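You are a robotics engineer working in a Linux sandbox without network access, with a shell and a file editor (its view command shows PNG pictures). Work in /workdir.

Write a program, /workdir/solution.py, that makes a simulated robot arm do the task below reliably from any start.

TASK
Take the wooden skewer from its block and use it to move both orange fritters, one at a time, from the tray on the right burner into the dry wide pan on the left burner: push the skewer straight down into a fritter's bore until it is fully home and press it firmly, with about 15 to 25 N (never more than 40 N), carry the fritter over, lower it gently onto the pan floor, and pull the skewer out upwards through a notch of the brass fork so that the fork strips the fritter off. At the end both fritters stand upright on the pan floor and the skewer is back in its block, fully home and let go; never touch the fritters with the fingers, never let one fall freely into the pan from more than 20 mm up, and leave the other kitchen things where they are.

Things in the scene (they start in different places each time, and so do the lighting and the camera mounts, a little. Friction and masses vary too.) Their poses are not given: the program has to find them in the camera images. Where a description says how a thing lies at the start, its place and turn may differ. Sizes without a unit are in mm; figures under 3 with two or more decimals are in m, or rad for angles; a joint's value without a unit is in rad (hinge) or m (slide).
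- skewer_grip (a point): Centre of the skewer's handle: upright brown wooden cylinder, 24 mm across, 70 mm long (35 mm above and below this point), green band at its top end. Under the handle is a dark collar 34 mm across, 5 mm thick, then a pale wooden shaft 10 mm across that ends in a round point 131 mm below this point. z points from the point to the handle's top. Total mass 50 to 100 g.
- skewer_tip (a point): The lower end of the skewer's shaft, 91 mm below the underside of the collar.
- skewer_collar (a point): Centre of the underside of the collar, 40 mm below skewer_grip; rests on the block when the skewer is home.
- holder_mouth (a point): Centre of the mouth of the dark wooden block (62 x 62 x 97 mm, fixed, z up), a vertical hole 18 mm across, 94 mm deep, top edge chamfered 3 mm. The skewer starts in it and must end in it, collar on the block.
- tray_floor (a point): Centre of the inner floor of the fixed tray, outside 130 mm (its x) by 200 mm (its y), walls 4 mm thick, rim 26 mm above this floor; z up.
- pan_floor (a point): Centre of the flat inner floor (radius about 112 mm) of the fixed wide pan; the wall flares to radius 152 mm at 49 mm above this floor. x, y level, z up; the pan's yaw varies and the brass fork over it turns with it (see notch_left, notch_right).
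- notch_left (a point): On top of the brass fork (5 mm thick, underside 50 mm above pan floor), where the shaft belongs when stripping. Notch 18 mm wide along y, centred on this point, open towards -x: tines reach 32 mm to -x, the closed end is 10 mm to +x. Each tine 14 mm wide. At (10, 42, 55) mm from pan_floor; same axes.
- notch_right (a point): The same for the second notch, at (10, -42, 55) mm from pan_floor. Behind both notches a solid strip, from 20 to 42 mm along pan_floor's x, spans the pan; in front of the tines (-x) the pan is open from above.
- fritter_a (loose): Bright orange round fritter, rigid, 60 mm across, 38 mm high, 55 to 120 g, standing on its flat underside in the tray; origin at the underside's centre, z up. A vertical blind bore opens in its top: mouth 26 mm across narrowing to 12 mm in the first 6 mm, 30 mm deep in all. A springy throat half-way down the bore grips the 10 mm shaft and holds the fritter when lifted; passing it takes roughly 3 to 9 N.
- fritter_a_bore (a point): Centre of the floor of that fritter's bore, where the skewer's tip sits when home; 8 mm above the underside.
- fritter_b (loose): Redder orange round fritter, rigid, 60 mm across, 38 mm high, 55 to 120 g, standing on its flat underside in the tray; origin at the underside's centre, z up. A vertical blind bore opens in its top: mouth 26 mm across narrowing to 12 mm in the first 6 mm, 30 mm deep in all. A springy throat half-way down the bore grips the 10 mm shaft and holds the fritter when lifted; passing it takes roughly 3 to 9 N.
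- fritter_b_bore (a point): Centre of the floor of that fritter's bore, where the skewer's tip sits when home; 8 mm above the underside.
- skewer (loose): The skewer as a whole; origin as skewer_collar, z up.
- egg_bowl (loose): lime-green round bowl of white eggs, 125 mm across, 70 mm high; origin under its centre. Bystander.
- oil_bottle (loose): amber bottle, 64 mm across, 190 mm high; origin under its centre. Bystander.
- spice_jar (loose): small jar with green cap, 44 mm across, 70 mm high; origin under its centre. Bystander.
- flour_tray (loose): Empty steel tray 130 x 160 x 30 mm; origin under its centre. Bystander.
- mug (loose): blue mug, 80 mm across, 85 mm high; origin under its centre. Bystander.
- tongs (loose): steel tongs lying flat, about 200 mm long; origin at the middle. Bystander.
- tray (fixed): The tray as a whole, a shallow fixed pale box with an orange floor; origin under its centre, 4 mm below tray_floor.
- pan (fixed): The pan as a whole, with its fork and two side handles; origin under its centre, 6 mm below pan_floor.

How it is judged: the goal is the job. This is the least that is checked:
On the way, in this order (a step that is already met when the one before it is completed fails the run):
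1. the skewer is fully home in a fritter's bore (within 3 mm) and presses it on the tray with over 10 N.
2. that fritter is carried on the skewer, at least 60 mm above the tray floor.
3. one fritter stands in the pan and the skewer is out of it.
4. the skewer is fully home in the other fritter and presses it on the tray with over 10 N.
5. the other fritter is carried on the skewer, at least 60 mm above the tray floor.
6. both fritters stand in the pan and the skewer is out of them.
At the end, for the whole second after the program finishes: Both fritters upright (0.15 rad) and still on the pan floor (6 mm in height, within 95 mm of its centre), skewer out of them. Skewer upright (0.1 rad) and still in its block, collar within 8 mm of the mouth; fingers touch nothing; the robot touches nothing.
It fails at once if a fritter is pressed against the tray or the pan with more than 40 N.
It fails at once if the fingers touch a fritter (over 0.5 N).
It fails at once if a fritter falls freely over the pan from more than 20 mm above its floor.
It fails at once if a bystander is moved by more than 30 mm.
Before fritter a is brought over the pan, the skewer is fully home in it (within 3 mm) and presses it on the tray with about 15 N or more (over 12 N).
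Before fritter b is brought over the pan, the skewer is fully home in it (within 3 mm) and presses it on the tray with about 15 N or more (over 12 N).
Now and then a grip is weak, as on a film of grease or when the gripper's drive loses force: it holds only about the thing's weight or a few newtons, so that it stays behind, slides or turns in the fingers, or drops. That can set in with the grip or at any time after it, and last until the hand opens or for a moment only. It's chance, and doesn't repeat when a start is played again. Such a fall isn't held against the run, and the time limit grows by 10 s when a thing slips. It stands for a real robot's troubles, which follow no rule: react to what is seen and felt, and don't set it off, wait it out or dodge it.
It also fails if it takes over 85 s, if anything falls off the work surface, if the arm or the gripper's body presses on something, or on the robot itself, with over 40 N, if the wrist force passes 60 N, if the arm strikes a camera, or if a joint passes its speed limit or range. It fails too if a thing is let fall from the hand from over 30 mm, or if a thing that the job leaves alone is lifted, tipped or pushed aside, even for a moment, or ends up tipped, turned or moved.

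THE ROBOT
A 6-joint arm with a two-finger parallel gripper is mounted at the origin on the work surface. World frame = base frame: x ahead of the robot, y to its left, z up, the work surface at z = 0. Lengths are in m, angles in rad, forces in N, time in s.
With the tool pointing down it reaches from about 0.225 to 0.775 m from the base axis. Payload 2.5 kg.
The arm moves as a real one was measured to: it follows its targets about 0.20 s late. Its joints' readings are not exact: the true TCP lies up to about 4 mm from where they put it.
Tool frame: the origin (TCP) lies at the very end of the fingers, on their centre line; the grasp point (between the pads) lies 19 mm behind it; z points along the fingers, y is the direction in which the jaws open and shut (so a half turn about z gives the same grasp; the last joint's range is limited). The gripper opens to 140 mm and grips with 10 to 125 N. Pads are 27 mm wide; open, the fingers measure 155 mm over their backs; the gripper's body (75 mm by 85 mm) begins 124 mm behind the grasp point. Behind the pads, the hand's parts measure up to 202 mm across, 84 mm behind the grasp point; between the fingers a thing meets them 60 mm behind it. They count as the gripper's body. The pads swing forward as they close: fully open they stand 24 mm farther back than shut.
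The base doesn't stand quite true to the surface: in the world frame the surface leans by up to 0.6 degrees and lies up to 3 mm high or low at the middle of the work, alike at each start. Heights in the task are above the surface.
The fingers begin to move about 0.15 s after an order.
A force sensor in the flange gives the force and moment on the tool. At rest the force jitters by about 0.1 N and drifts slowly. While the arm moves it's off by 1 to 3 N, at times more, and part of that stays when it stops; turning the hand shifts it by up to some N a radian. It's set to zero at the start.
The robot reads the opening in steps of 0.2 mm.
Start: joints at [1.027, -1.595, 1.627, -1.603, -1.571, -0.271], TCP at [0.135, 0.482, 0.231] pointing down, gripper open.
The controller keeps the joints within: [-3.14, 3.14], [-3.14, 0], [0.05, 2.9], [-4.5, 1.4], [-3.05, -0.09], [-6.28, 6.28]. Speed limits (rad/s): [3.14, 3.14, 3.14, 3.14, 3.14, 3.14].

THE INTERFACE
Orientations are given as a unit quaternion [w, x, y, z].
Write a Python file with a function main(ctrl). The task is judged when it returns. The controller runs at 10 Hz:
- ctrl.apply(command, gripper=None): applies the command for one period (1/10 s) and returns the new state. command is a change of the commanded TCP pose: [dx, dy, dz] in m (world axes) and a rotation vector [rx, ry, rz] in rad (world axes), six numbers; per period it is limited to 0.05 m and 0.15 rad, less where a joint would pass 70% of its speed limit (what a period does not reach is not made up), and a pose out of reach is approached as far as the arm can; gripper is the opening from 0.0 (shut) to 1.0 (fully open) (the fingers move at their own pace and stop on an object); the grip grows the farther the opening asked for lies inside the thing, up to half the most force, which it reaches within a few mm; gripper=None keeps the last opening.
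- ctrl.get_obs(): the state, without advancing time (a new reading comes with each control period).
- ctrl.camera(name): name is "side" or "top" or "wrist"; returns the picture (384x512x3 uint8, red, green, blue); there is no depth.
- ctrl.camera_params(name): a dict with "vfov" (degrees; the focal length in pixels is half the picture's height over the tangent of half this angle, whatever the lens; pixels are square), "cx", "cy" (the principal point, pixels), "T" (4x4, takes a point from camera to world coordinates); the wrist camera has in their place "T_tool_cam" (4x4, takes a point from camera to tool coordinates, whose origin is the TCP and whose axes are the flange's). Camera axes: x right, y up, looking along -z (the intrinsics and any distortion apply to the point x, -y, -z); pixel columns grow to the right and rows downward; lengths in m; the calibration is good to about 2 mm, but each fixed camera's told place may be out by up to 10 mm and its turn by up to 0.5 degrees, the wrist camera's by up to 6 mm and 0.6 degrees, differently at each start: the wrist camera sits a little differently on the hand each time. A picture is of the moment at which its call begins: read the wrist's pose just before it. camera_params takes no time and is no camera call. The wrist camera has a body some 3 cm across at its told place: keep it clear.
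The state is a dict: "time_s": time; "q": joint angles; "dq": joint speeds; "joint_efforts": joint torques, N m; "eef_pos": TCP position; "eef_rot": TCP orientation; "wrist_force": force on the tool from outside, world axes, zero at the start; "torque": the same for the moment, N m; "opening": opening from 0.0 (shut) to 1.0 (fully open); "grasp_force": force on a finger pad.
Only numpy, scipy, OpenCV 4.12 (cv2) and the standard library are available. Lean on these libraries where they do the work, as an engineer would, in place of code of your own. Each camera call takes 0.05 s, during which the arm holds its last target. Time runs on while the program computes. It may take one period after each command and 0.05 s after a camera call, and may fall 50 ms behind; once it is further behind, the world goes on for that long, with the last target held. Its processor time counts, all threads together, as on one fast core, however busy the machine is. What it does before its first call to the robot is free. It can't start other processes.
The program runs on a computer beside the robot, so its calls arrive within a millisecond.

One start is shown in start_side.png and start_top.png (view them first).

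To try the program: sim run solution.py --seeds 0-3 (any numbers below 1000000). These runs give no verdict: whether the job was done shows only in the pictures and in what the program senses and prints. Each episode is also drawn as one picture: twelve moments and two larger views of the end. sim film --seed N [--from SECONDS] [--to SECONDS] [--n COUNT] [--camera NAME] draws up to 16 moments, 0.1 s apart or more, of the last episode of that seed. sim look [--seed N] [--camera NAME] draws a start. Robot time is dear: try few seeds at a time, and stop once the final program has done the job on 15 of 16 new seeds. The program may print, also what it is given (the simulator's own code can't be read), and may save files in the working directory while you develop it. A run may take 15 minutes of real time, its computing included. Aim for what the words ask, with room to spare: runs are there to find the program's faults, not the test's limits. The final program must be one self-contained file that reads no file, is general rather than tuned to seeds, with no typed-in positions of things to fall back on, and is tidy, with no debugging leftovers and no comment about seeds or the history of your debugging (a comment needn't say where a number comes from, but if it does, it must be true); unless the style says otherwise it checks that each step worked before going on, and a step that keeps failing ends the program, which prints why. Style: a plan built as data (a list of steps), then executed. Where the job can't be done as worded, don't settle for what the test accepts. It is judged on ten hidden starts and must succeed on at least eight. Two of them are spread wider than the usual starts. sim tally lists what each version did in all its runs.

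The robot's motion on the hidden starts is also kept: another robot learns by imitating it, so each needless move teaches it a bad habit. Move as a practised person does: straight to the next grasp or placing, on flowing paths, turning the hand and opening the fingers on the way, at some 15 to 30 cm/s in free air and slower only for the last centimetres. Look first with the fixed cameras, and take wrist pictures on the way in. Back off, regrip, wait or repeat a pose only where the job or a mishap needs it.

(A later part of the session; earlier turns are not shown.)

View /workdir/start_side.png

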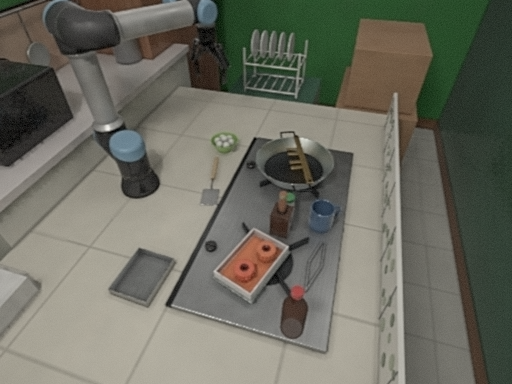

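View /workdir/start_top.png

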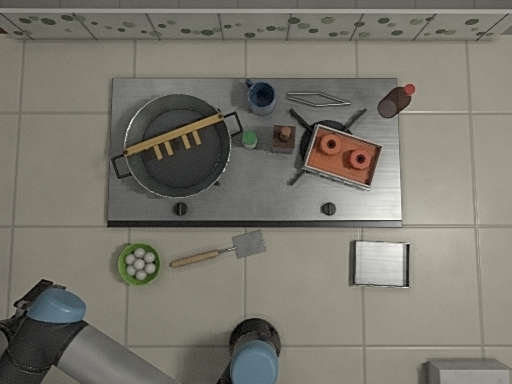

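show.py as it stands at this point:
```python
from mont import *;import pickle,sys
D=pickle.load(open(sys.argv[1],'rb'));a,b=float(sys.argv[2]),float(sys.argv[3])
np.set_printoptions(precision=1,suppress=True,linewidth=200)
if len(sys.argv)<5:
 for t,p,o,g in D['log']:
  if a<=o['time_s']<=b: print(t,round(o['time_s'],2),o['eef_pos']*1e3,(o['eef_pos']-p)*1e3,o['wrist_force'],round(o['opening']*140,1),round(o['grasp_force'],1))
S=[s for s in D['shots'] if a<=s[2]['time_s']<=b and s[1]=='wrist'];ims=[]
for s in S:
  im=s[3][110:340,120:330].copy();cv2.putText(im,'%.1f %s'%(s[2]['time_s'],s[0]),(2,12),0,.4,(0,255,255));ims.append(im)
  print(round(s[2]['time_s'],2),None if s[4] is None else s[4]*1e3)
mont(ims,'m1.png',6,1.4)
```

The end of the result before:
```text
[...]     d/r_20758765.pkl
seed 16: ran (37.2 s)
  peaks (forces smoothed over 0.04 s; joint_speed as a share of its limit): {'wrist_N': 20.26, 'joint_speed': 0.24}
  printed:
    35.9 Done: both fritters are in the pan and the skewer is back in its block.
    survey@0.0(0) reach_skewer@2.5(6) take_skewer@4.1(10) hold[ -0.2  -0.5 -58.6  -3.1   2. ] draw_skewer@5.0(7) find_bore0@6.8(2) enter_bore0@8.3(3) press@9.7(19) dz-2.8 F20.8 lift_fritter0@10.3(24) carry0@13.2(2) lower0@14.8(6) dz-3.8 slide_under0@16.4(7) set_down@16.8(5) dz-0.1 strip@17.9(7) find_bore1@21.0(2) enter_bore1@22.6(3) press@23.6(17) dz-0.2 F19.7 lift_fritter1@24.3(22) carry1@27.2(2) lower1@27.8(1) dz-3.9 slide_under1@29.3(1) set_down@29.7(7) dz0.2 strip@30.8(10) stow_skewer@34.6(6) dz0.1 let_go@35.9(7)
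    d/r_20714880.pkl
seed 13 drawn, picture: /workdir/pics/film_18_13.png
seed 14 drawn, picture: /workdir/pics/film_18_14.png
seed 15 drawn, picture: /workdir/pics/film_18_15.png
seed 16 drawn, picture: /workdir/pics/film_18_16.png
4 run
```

View /workdir/pics/film_18_15.png

```bash
cd /workdir; python3 show.py d/r_20758765.pkl 0 18.5 | head -170 | cut -c1-110; sim film --seed 15 --from 16.6 --to 18.1 --n 16 --camera side
```

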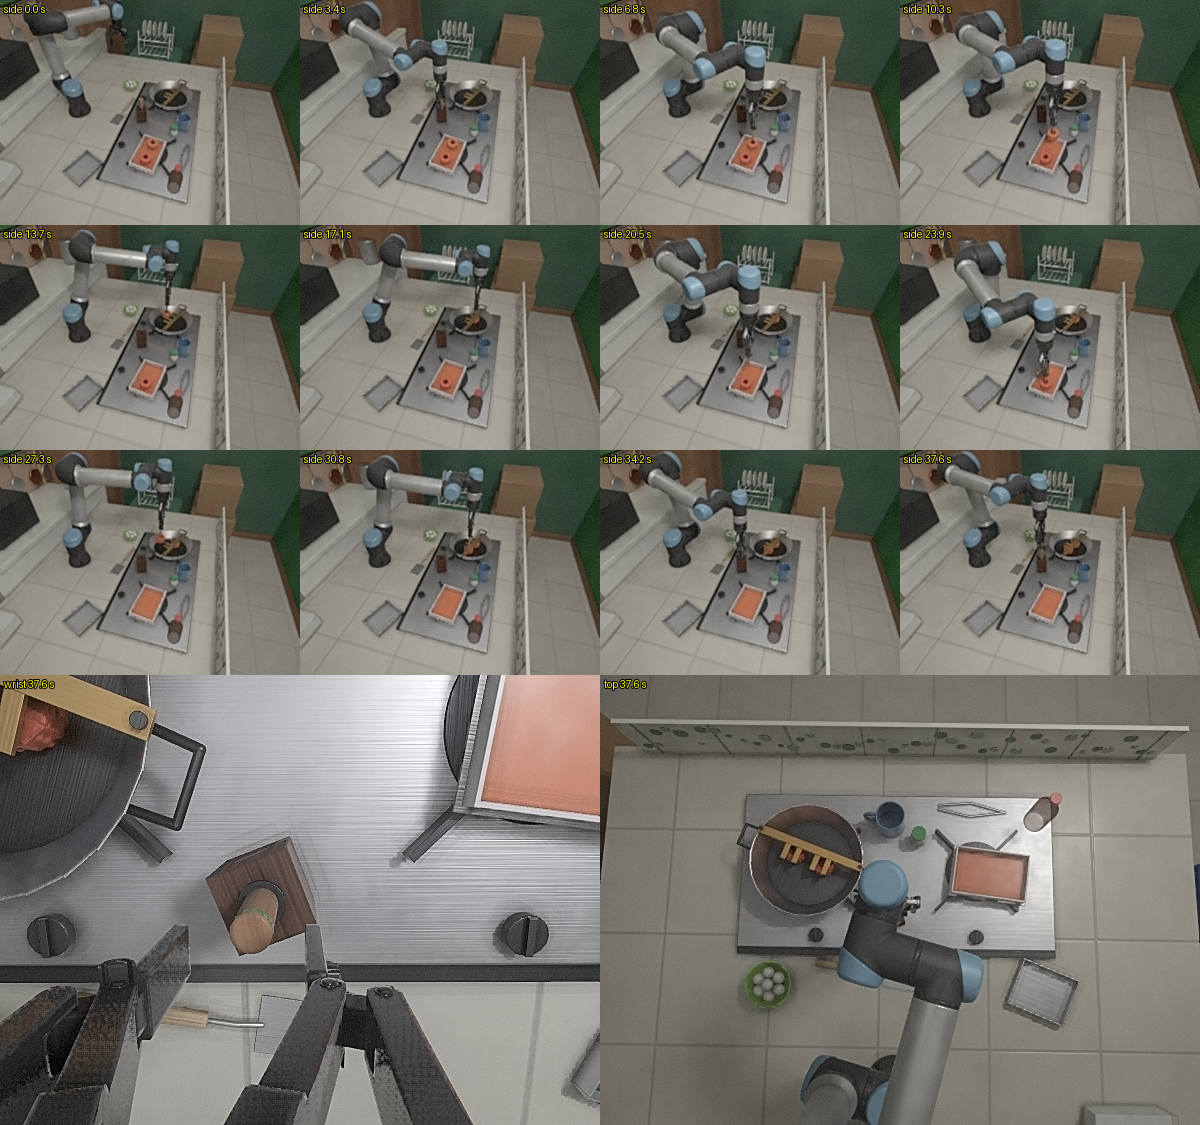

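```text
reach_skewer 0.25 [135.  481.1 231.2] [-4.9  7.3 -0.2] [-0.4  0.4 -0.1] 140.1 0.0
reach_skewer 0.35 [137.7 477.1 231.2] [-12.6  18.9  -0.5] [-0.7  1.5 -0.5] 130.1 0.0
reach_skewer 0.45 [144.5 467.2 231.6] [-21.3  32.3  -0.7] [-0.9  2.4 -0.8] 105.1 0.0
reach_skewer 0.55 [156.  450.7 232. ] [-25.4  39.   -0.8] [-0.6  0.9  0.1] 80.2 0.0
reach_skewer 0.65 [170.1 430.2 232.6] [-26.8  41.7  -0.7] [0.8 1.  0.8] 58.5 0.0
reach_skewer 0.75 [185.3 408.  233.3] [-27.3  42.9  -0.6] [0.5 0.  0.5] 57.9 0.0
reach_skewer 0.85 [200.7 385.1 233.8] [-27.4  43.2  -0.6] [ 0.8  0.  -0.3] 57.9 0.0
reach_skewer 0.95 [216.2 362.  234.3] [-27.4  43.4  -0.6] [ 1.  -0.3  0.4] 57.9 0.0
reach_skewer 1.05 [231.8 338.9 234.8] [-27.4  43.5  -0.7] [ 1.  -0.2 -0.5] 57.9 0.0
reach_skewer 1.15 [247.3 315.7 235.2] [-27.4  43.6  -0.7] [0.9 0.4 0.2] 57.9 0.0
reach_skewer 1.25 [262.8 292.5 235.7] [-27.5  43.7  -0.8] [ 0.8 -0.  -0.2] 57.9 0.0
reach_skewer 1.35 [278.3 269.3 236.2] [-27.6  43.8  -0.9] [ 2.  -1.3 -0.5] 57.9 0.0
reach_skewer 1.45 [293.9 246.1 236.7] [-27.6  43.9  -0.9] [ 1.1 -1.3 -0.4] 57.9 0.0
reach_skewer 1.55 [309.4 222.9 237.2] [-27.6  44.   -0.9] [ 2.4 -2.  -0. ] 57.9 0.0
reach_skewer 1.65 [324.9 199.8 237.7] [-27.7  44.   -0.9] [ 1.8 -2.7 -0.3] 57.9 0.0
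reach_skewer 1.75 [340.4 176.6 238.2] [-27.7  44.1  -1. ] [ 1.8 -1.5  0.2] 57.9 0.0
reach_skewer 1.9 [360.7 145.5 238.9] [-23.   36.4  -0.8] [ 1.3 -2.  -0.6] 57.9 0.0
reach_skewer 2.0 [373.3 126.6 239.4] [-26.   40.7  -0.8] [ 0.6 -2.5  0.8] 57.9 0.0
reach_skewer 2.15 [392.1  98.1 239.9] [-22.5  35.5   1. ] [ 0.3 -1.7 -0.1] 57.9 0.0
reach_skewer 2.25 [404.4  79.8 239.6] [-25.3  40.3   3.9] [ 1.1 -2.6  0.4] 57.9 0.0
reach_skewer 2.4 [422.4  51.9 236.8] [-17.9  29.    4.9] [ 1.5 -3.   0.5] 57.9 0.0
take_skewer 2.5 [432.1  36.9 234.2] [-14.   22.9  10.2] [ 1.8 -3.1  1.1] 57.9 0.0
take_skewer 2.65 [442.1  20.8 226.8] [-4.8  7.6 15.1] [ 1.8 -3.6  0.8] 57.9 0.0
take_skewer 2.75 [445.1  16.2 218.8] [-1.7  2.2 25.1] [ 1.4 -3.2  1.3] 57.9 0.0
take_skewer 2.9 [446.6  14.5 201.3] [-0.3 -1.1 24.3] [ 1.5 -2.9  0.1] 57.9 0.0
take_skewer 3.0 [447.1  14.8 188.6] [ 0.2 -1.8 26.5] [ 1.6 -3.1  1. ] 57.9 0.0
take_skewer 3.1 [447.1  15.7 174.5] [ 0.3 -1.6 25.2] [ 1.9 -3.1  0.6] 57.9 0.0
take_skewer 3.2 [447.1  16.5 160.9] [ 0.2 -0.8 21.7] [ 1.4 -2.7  0.3] 57.9 0.0
take_skewer 3.3 [447.   17.  149.2] [ 0.2 -0.3 16. ] [ 1.7 -2.9 -0.3] 57.9 0.0
take_skewer 3.4 [446.9  17.2 140.5] [ 0.  -0.1  9.3] [ 1.5 -2.8  0.1] 57.9 0.0
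take_skewer 3.5 [446.8  17.2 135.2] [-0.  -0.   3.9] [ 1.6 -3.1 -0.3] 57.9 0.0
take_skewer 3.6 [446.8  17.3 132.8] [-0.   0.   1.5] [ 0.8 -2.7  0.1] 57.9 0.0
take_skewer 3.7 [446.8  17.3 131.8] [-0.1  0.   0.5] [ 1.  -2.9  0.3] 48.2 0.0
take_skewer 3.8 [446.8  17.3 131.5] [-0.  -0.   0.2] [-1.1 -5.2 10.6] 23.5 17.8
take_skewer 3.9 [447.   17.2 131.6] [ 0.1 -0.1  0.3] [-0.2 -2.8  5.9] 22.7 60.7
draw_skewer 4.05 [446.9  17.2 131.8] [-0.  -0.  -5.5] [ 1.1 -2.9 -0.6] 22.7 60.8
draw_skewer 4.15 [446.7  17.3 134.6] [ -0.2   0.1 -14.7] [ 1.6 -3.  -1.1] 22.7 60.8
draw_skewer 4.25 [446.7  17.3 142.1] [ -0.2   0.1 -25.1] [ 1.6 -2.9 -1.9] 22.7 60.8
draw_skewer 4.4 [447.1  17.2 159.7] [  0.2   0.  -25.6] [ 1.8 -3.4 -0.5] 22.7 60.8
draw_skewer 4.5 [447.1  17.2 172.9] [  0.1  -0.  -30.3] [ 1.6 -3.2 -1.1] 22.7 60.8
draw_skewer 4.6 [447.3  17.1 188.9] [  0.3  -0.1 -32.4] [ 1.5 -3.2 -0.2] 22.7 60.8
draw_skewer 4.75 [447.5  17.1 212. ] [  0.4  -0.1 -27.3] [ 2.2 -2.5 -1. ] 22.7 60.8
draw_skewer 4.85 [447.3  17.1 226.1] [  0.3  -0.1 -25.7] [ 2.5 -3.1 -1. ] 22.7 60.8
find_bore0 4.95 [447.7  16.6 239.7] [ -4.2   7.5 -18.5] [ 1.7 -2.8 -0.2] 22.7 60.8
find_bore0 5.1 [451.   11.2 252.9] [-10.5  18.   -5.7] [ 0.5 -2.2  0.7] 22.7 60.8
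find_bore0 5.2 [456.6   1.9 256.6] [-19.2  32.8  -2.1] [ 0.9 -1.5 -0.1] 22.7 60.8
find_bore0 5.35 [470.3 -20.7 258.3] [-19.9  34.3  -0.3] [ 2.  -2.8 -0.3] 22.7 60.8
find_bore0 5.45 [480.9 -38.2 258.8] [-23.5  40.8   0.1] [ 1.  -2.  -0.1] 22.7 60.8
find_bore0 5.6 [497.9 -66.8 258.8] [-20.9  36.3   0.1] [ 1.5 -3.1 -1.8] 22.7 60.8
find_bore0 5.7 [509.1 -85.6 259. ] [-23.9  41.5   0.3] [ 1.2 -2.4 -0.2] 22.7 60.8
find_bore0 5.85 [ 526.4 -114.9  258.9] [-21.   36.4   0.3] [ 0.5 -3.1 -1.3] 22.7 60.8
find_bore0 5.95 [ 537.7 -133.8  259.1] [-24.   41.5   0.5] [ 0.9 -2.3 -1.1] 22.7 60.8
find_bore0 6.1 [ 554.7 -162.8  258.9] [-17.1  29.5   0.3] [ 1.2 -2.9 -0.9] 22.7 60.8
find_bore0 6.2 [ 563.8 -178.2  258.7] [-13.4  23.1   4.1] [ 1.5 -3.1  0.5] 22.7 60.8
find_bore0 6.35 [ 573.3 -194.5  255.6] [-4.4  7.5  9. ] [ 2.  -3.4  0.3] 22.7 60.8
find_bore0 6.45 [ 575.9 -199.   250.9] [-1.5  2.5 16.2] [ 1.6 -3.3  0.7] 22.7 60.8
find_bore0 6.6 [ 577.1 -201.   239.5] [ 0.1 -0.6 16.8] [ 1.6 -3.1  0.4] 22.7 60.8
find_bore0 6.7 [ 577.2 -200.8  230.8] [ 0.7 -1.6 18.9] [ 2.  -3.3  0.6] 22.7 60.8
enter_bore0 6.85 [ 576.7 -199.8  217.4] [ 0.6 -1.5 13.3] [ 1.2 -2.5 -0.2] 22.7 60.8
enter_bore0 6.95 [ 576.5 -199.   210.4] [ 0.6 -1.3 11.2] [ 1.3 -2.6 -0.1] 22.7 60.8
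enter_bore0 7.05 [ 576.1 -198.3  204.3] [ 0.3 -0.7  8.1] [ 1.3 -2.9 -0.2] 22.7 60.8
enter_bore0 7.2 [ 575.8 -197.8  198.4] [ 0.1 -0.3  4.3] [ 1.7 -3.4 -0.3] 22.7 60.8
enter_bore0 7.3 [ 575.7 -197.6  195.9] [ 0.1 -0.2  4.1] [ 1.1 -3.2 -0.1] 22.7 60.8
enter_bore0 7.4 [ 575.7 -197.5  193.7] [ 0.  -0.1  4. ] [ 1.5 -3.1  0. ] 22.7 60.8
enter_bore0 7.5 [ 575.6 -197.4  191.5] [-0.  -0.   4.8] [ 1.4 -2.9 -0. ] 22.7 60.8
enter_bore0 7.6 [ 575.7 -197.4  189. ] [ 0.  -0.   5.3] [ 1.7 -3.   0. ] 22.7 60.8
enter_bore0 7.7 [ 575.6 -197.4  186.1] [-0.  -0.   5.4] [ 1.5 -2.8 -0. ] 22.7 60.8
enter_bore0 7.8 [ 575.6 -197.4  183.2] [-0.   0.   5.5] [ 1.4 -2.9  0.3] 22.7 60.8
enter_bore0 7.9 [ 575.6 -197.4  180.2] [-0.  -0.   5.5] [ 1.6 -3.2  0.2] 22.7 60.8
enter_bore0 8.0 [ 575.6 -197.4  177.2] [-0.   0.   5.5] [ 1.3 -2.6  0. ] 22.7 60.8
enter_bore0 8.1 [ 575.6 -197.4  174.2] [-0.   0.   5.5] [ 1.4 -2.9  0.1] 22.7 60.8
enter_bore0 8.2 [ 575.7 -197.5  171.4] [ 0.  -0.1  4.7] [ 1.5 -3.2  2.8] 22.7 60.8
enter_bore0 8.3 [ 575.8 -197.5  169.1] [ 0.1 -0.2  3.4] [ 1.3 -3.1  3. ] 22.7 60.8
press 8.4 [ 575.7 -197.5  167.4] [ 0.1 -0.1  0.8] [ 1.5 -3.6  2.4] 22.7 60.8
press 8.5 [ 575.7 -197.5  166.8] [ 0.1 -0.1  1.9] [ 1.6 -3.3  2.1] 22.7 60.8
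press 8.6 [ 575.8 -197.5  166. ] [ 0.1 -0.1  1.7] [ 1.4 -2.9  2.8] 22.7 60.8
press 8.7 [ 575.7 -197.5  165.1] [ 0.1 -0.1  1.6] [ 1.1 -3.2  2.5] 22.7 60.8
press 8.8 [ 575.7 -197.5  164.3] [ 0.1 -0.1  1.7] [ 2.  -3.6  1.9] 22.7 60.8
press 8.9 [ 575.7 -197.5  163.5] [ 0.1 -0.1  1.7] [ 1.5 -3.2  3.5] 22.7 60.8
press 9.0 [ 575.9 -197.6  163. ] [ 0.2 -0.2  2. ] [ 0.6 -2.4  9.6] 22.7 61.2
press 9.1 [ 576.  -197.6  162.8] [ 0.4 -0.2  1.9] [-0.5 -1.5 15.1] 22.7 61.8
press 9.2 [ 576.1 -197.6  162.6] [ 0.4 -0.2  1.8] [-1.1 -1.2 17.9] 22.7 62.0
press 9.3 [ 576.1 -197.6  162.6] [ 0.5 -0.2  1.8] [-1.3 -1.3 18.8] 22.7 62.1
press 9.4 [ 576.2 -197.7  162.5] [ 0.5 -0.3  1.7] [-1.7 -1.  19.4] 22.7 62.2
lift_fritter0 9.55 [ 576.  -197.6  162.7] [ 0.3 -0.2 -4.1] [-0.7 -2.  11.9] 22.7 62.0
lift_fritter0 9.65 [ 575.5 -197.3  164.3] [ -0.3   0.1 -14.5] [ 1.1 -2.7 -2.3] 22.7 60.8
lift_fritter0 9.75 [ 575.6 -197.3  171.6] [ -0.4   0.2 -25.3] [ 1.2 -3.6 -2.3] 22.7 60.8
lift_fritter0 9.9 [ 576.  -197.6  189.1] [ -0.1   0.  -25.7] [ 1.9 -2.9 -2. ] 22.7 60.8
lift_fritter0 10.0 [ 576.1 -197.7  202.3] [ -0.2   0.  -30.5] [ 2.  -2.3 -2.1] 22.7 60.8
lift_fritter0 10.1 [ 576.4 -197.8  218.2] [  0.   -0.  -29.2] [ 1.3 -3.4 -0.6] 22.7 60.8
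carry0 10.25 [ 576.6 -197.5  238.8] [  0.6  -9.  -17.2] [ 1.2 -4.  -0.2] 22.7 60.8
carry0 10.35 [ 576.3 -192.7  247.8] [  1.  -22.9 -10.8] [ 1.4 -4.1 -1.2] 22.7 60.8
carry0 10.45 [ 575.9 -180.8  253.8] [  1.8 -39.   -4.9] [ 1.6 -5.2 -0.5] 22.7 60.8
carry0 10.6 [ 575.  -153.5  257.5] [  2.1 -39.6  -1.1] [ 1.4 -3.7 -0.4] 22.7 60.8
carry0 10.7 [ 574.2 -132.8  258.1] [  2.4 -46.8  -0.5] [ 2.2 -4.  -1. ] 22.7 60.8
carry0 10.8 [ 573.3 -107.9  258.4] [  2.7 -50.   -0.2] [ 1.4 -3.4 -1.1] 22.7 60.8
carry0 10.95 [571.8 -72.1 258.6] [  2.4 -42.2  -0.1] [ 1.5 -3.5 -0.9] 22.7 60.8
carry0 11.05 [570.9 -49.8 258.5] [  2.6 -47.8  -0.2] [ 1.6 -3.  -1.8] 22.7 60.8
carry0 11.15 [570.  -24.4 258.5] [  2.9 -50.3  -0.1] [ 1.3 -2.9 -0.6] 22.7 60.8
carry0 11.3 [568.3  11.6 258.6] [  2.4 -42.3  -0.1] [ 1.6 -3.7 -1. ] 22.7 60.8
carry0 11.4 [567.4  34.  258.5] [  2.6 -47.9  -0.1] [ 1.9 -4.1 -1.6] 22.7 60.8
carry0 11.5 [566.5  59.4 258.5] [  2.8 -50.5  -0.1] [ 1.9 -3.4 -1. ] 22.7 60.8
carry0 11.65 [564.8  95.4 258.5] [  2.3 -42.4  -0.1] [ 0.9 -3.2 -1. ] 22.7 60.8
carry0 11.75 [563.9 117.8 258.5] [  2.6 -48.   -0.2] [ 1.5 -3.7 -0.6] 22.7 60.8
carry0 11.9 [562.4 151.9 258.6] [  2.6 -41.9  -0.1] [ 1.  -3.8 -0.6] 22.7 60.8
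carry0 12.0 [561.4 173.9 258.6] [  3.5 -47.8  -0.1] [ 0.7 -4.2 -0.8] 22.7 60.8
carry0 12.15 [559.3 207.8 258.5] [  3.6 -41.9  -0.1] [ 1.3 -4.2 -1.4] 22.7 60.8
carry0 12.25 [557.7 229.8 258.6] [  4.3 -47.8  -0. ] [ 1.5 -3.9 -1.5] 22.7 60.8
carry0 12.4 [555.1 263.2 258.6] [  3.3 -33.4  -0. ] [ 1.6 -3.  -0.5] 22.7 60.8
carry0 12.5 [553.5 280.7 258.3] [  2.6 -25.6   4.3] [ 1.3 -2.6 -1. ] 22.7 60.8
carry0 12.65 [551.7 298.8 255. ] [ 1.  -7.8 10.4] [ 1.4 -2.2 -0.9] 22.7 60.8
carry0 12.75 [551.2 303.6 249.6] [ 0.5 -3.  18.9] [ 1.8 -2.3 -0.2] 22.7 60.8
carry0 12.9 [550.9 305.9 236.2] [ 0.1 -0.3 19.5] [ 1.6 -2.9 -0.8] 22.7 60.8
carry0 13.0 [551.  306.2 226.1] [ 0.1  0.4 21.9] [ 2.  -3.1 -0.9] 22.7 60.8
lower0 13.15 [550.9 306.  210.4] [-0.1  0.6 16.4] [ 1.6 -2.6 -0.5] 22.7 60.8
lower0 13.25 [551.  305.7 201.7] [-0.1  0.6 15.5] [ 1.5 -3.5 -0.8] 22.7 60.8
lower0 13.35 [551.  305.3 193.2] [-0.1  0.5 14. ] [ 1.2 -3.7 -0.9] 22.7 60.8
lower0 13.5 [551. 305. 183.] [-0.2  0.3  9.1] [ 1.2 -2.7 -1.7] 22.7 60.8
lower0 13.6 [551.1 304.8 178.1] [-0.1  0.2  7. ] [ 1.6 -3.4 -1.3] 22.7 60.8
lower0 13.7 [551.  304.7 174.2] [-0.2  0.1  3.7] [ 1.3 -3.7 -1.7] 22.7 60.8
lower0 13.8 [551.1 304.5 172. ] [-0.1 -0.   1.4] [ 1.6 -3.1 -1. ] 22.7 60.8
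lower0 13.9 [551.1 304.5 170.9] [-0.1 -0.   1.3] [ 1.3 -3.  -1.4] 22.7 60.8
lower0 14.0 [551.1 304.5 170.1] [-0.1 -0.   1.6] [ 1.3 -2.9 -0.8] 22.7 60.8
lower0 14.1 [551.1 304.5 169.2] [-0.1 -0.   1.4] [ 1.2 -2.9 -1.4] 22.7 60.8
lower0 14.2 [551.1 304.5 168.3] [-0.1 -0.   1.5] [ 1.4 -2.8 -1.1] 22.7 60.8
lower0 14.3 [551.1 304.5 167.4] [-0.1 -0.   1.5] [ 1.4 -3.1 -1.2] 22.7 60.8
lower0 14.4 [551.1 304.5 166.6] [-0.1 -0.   1.5] [ 1.5 -2.9 -1.2] 22.7 60.8
lower0 14.5 [551.1 304.5 165.6] [-0.1 -0.   1.5] [ 1.6 -2.9 -1. ] 22.7 60.8
lower0 14.6 [551.1 304.5 164.8] [-0.1 -0.   1.5] [ 1.5 -2.9 -0.9] 22.7 60.8
lower0 14.7 [551.1 304.5 163.9] [-0.1 -0.   1.5] [ 1.3 -2.6 -0.7] 22.7 60.8
lower0 14.8 [551.1 304.5 163. ] [-0.1 -0.1  1.5] [ 1.8 -3.1 -0.2] 22.7 60.8
lower0 14.9 [551.3 304.5 162.6] [0.1 0.  2. ] [-0.1 -3.7  7.2] 22.7 61.5
slide_under0 15.05 [551.5 304.6 162.3] [ 0.3  0.1 -1.3] [-0.9 -4.3 11.5] 22.7 62.0
slide_under0 15.15 [551.3 304.5 162.7] [-2.1  0.8 -1.9] [ 0.4 -3.1  1. ] 22.7 61.3
slide_under0 15.25 [552.3 304.1 163.4] [-5.4  2.  -2.2] [ 1.  -2.9 -1.2] 22.7 61.0
slide_under0 15.4 [556.1 302.6 164.8] [-8.1  3.  -0.8] [ 1.2 -2.7 -0.6] 22.7 61.0
slide_under0 15.5 [560.2 301.1 165.3] [-10.6   4.   -0.3] [ 0.9 -2.8 -0.8] 22.7 61.0
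slide_under0 15.6 [565.8 299.  165.4] [-11.6   4.4  -0.2] [ 1.2 -2.8 -1. ] 22.7 61.0
slide_under0 15.75 [574.  295.9 165.4] [-9.9  3.7 -0.2] [ 1.2 -2.9 -1.7] 22.7 61.0
slide_under0 15.85 [579.2 293.9 165.4] [-11.3   4.3  -0.2] [ 1.5 -2.3 -0.6] 22.7 61.0
slide_under0 15.95 [585.1 291.7 165.5] [-11.9   4.5  -0.1] [ 1.3 -3.5 -0.6] 22.7 61.0
slide_under0 16.1 [593.6 288.5 165.4] [-10.    3.8  -0.2] [ 1.1 -2.6 -1. ] 22.7 61.0
slide_under0 16.2 [598.8 286.5 165.4] [-11.3   4.3  -0.2] [ 1.1 -2.7 -1.5] 22.7 61.0
slide_under0 16.3 [604.7 284.3 165.5] [-10.1   3.9  -0.1] [ 1.3 -2.4 -1.7] 22.7 61.0
slide_under0 16.45 [611.8 281.5 165.4] [-5.5  2.  -0.2] [ 1.5 -2.8 -1.6] 22.7 61.0
set_down 16.55 [614.7 280.4 165.3] [-2.9  1.   2.3] [ 1.6 -3.1 -1.1] 22.7 61.0
set_down 16.65 [616.4 279.8 164.2] [-1.2  0.4  1.3] [ 1.7 -3.  -1. ] 22.7 61.0
set_down 16.75 [617.  279.5 163.2] [-0.6  0.1  1.4] [ 1.3 -2.9 -1. ] 22.7 61.0
set_down 16.85 [617.4 279.4 162.6] [-0.1  0.   1.8] [ 0.3 -3.3  5. ] 22.7 61.0
strip 17.0 [617.6 279.4 162.4] [ 0.   0.1 -2.6] [-0.7 -3.5  7.4] 22.7 61.3
strip 17.1 [617.4 279.4 163.2] [-0.2  0.  -6.4] [ 1.6 -3.  -1.5] 22.7 61.0
strip 17.2 [617.4 279.4 166.4] [ -0.1   0.  -10.3] [ 1.3 -2.5 -1.9] 22.7 61.0
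strip 17.35 [617.5 279.4 173.5] [ -0.   -0.  -10.1] [ 1.2 -3.1 -1.4] 22.7 61.0
strip 17.45 [617.3 279.4 178.4] [ -0.1  -0.  -11.2] [ 1.  -3.  -3.8] 22.7 60.8
strip 17.55 [617.4 279.4 184.4] [ -0.1  -0.  -14.9] [ 1.7 -3.  -1.2] 22.7 60.8
strip 17.7 [617.5 279.5 195.1] [  0.    0.1 -17.5] [ 1.8 -2.6 -0.9] 22.5 65.8
strip 17.8 [617.4 279.4 204.2] [ -0.    0.  -26.4] [ 1.5 -2.9 -1.4] 22.5 65.8
strip 17.9 [617.6 279.5 217.7] [  0.2   0.  -28.3] [ 1.4 -2.6 -0.4] 22.5 65.8
find_bore1 18.05 [617.8 279.  237.7] [  1.2   8.9 -17.6] [ 1.2 -2.1  0.4] 22.5 65.8
find_bore1 18.15 [617.2 274.3 246.9] [  2.2  22.8 -11.8] [ 1.5 -1.7 -0.4] 22.5 65.8
find_bore1 18.25 [616.2 262.4 253.4] [ 3.7 38.7 -5.3] [ 1.8 -2.1 -0.4] 22.5 65.8
find_bore1 18.4 [614.  235.1 257.5] [ 3.9 39.4 -1.2] [ 1.8 -2.5 -0.5] 22.5 65.8
find_bore1 18.5 [612.3 214.4 258.3] [ 4.7 46.6 -0.4] [ 2.2 -1.7 -0.4] 22.5 65.8
0.0 None
1.75 None
2.0 None
2.25 None
2.5 None
2.75 None
3.9 None
picture: /workdir/pics/part_0_15.png
```

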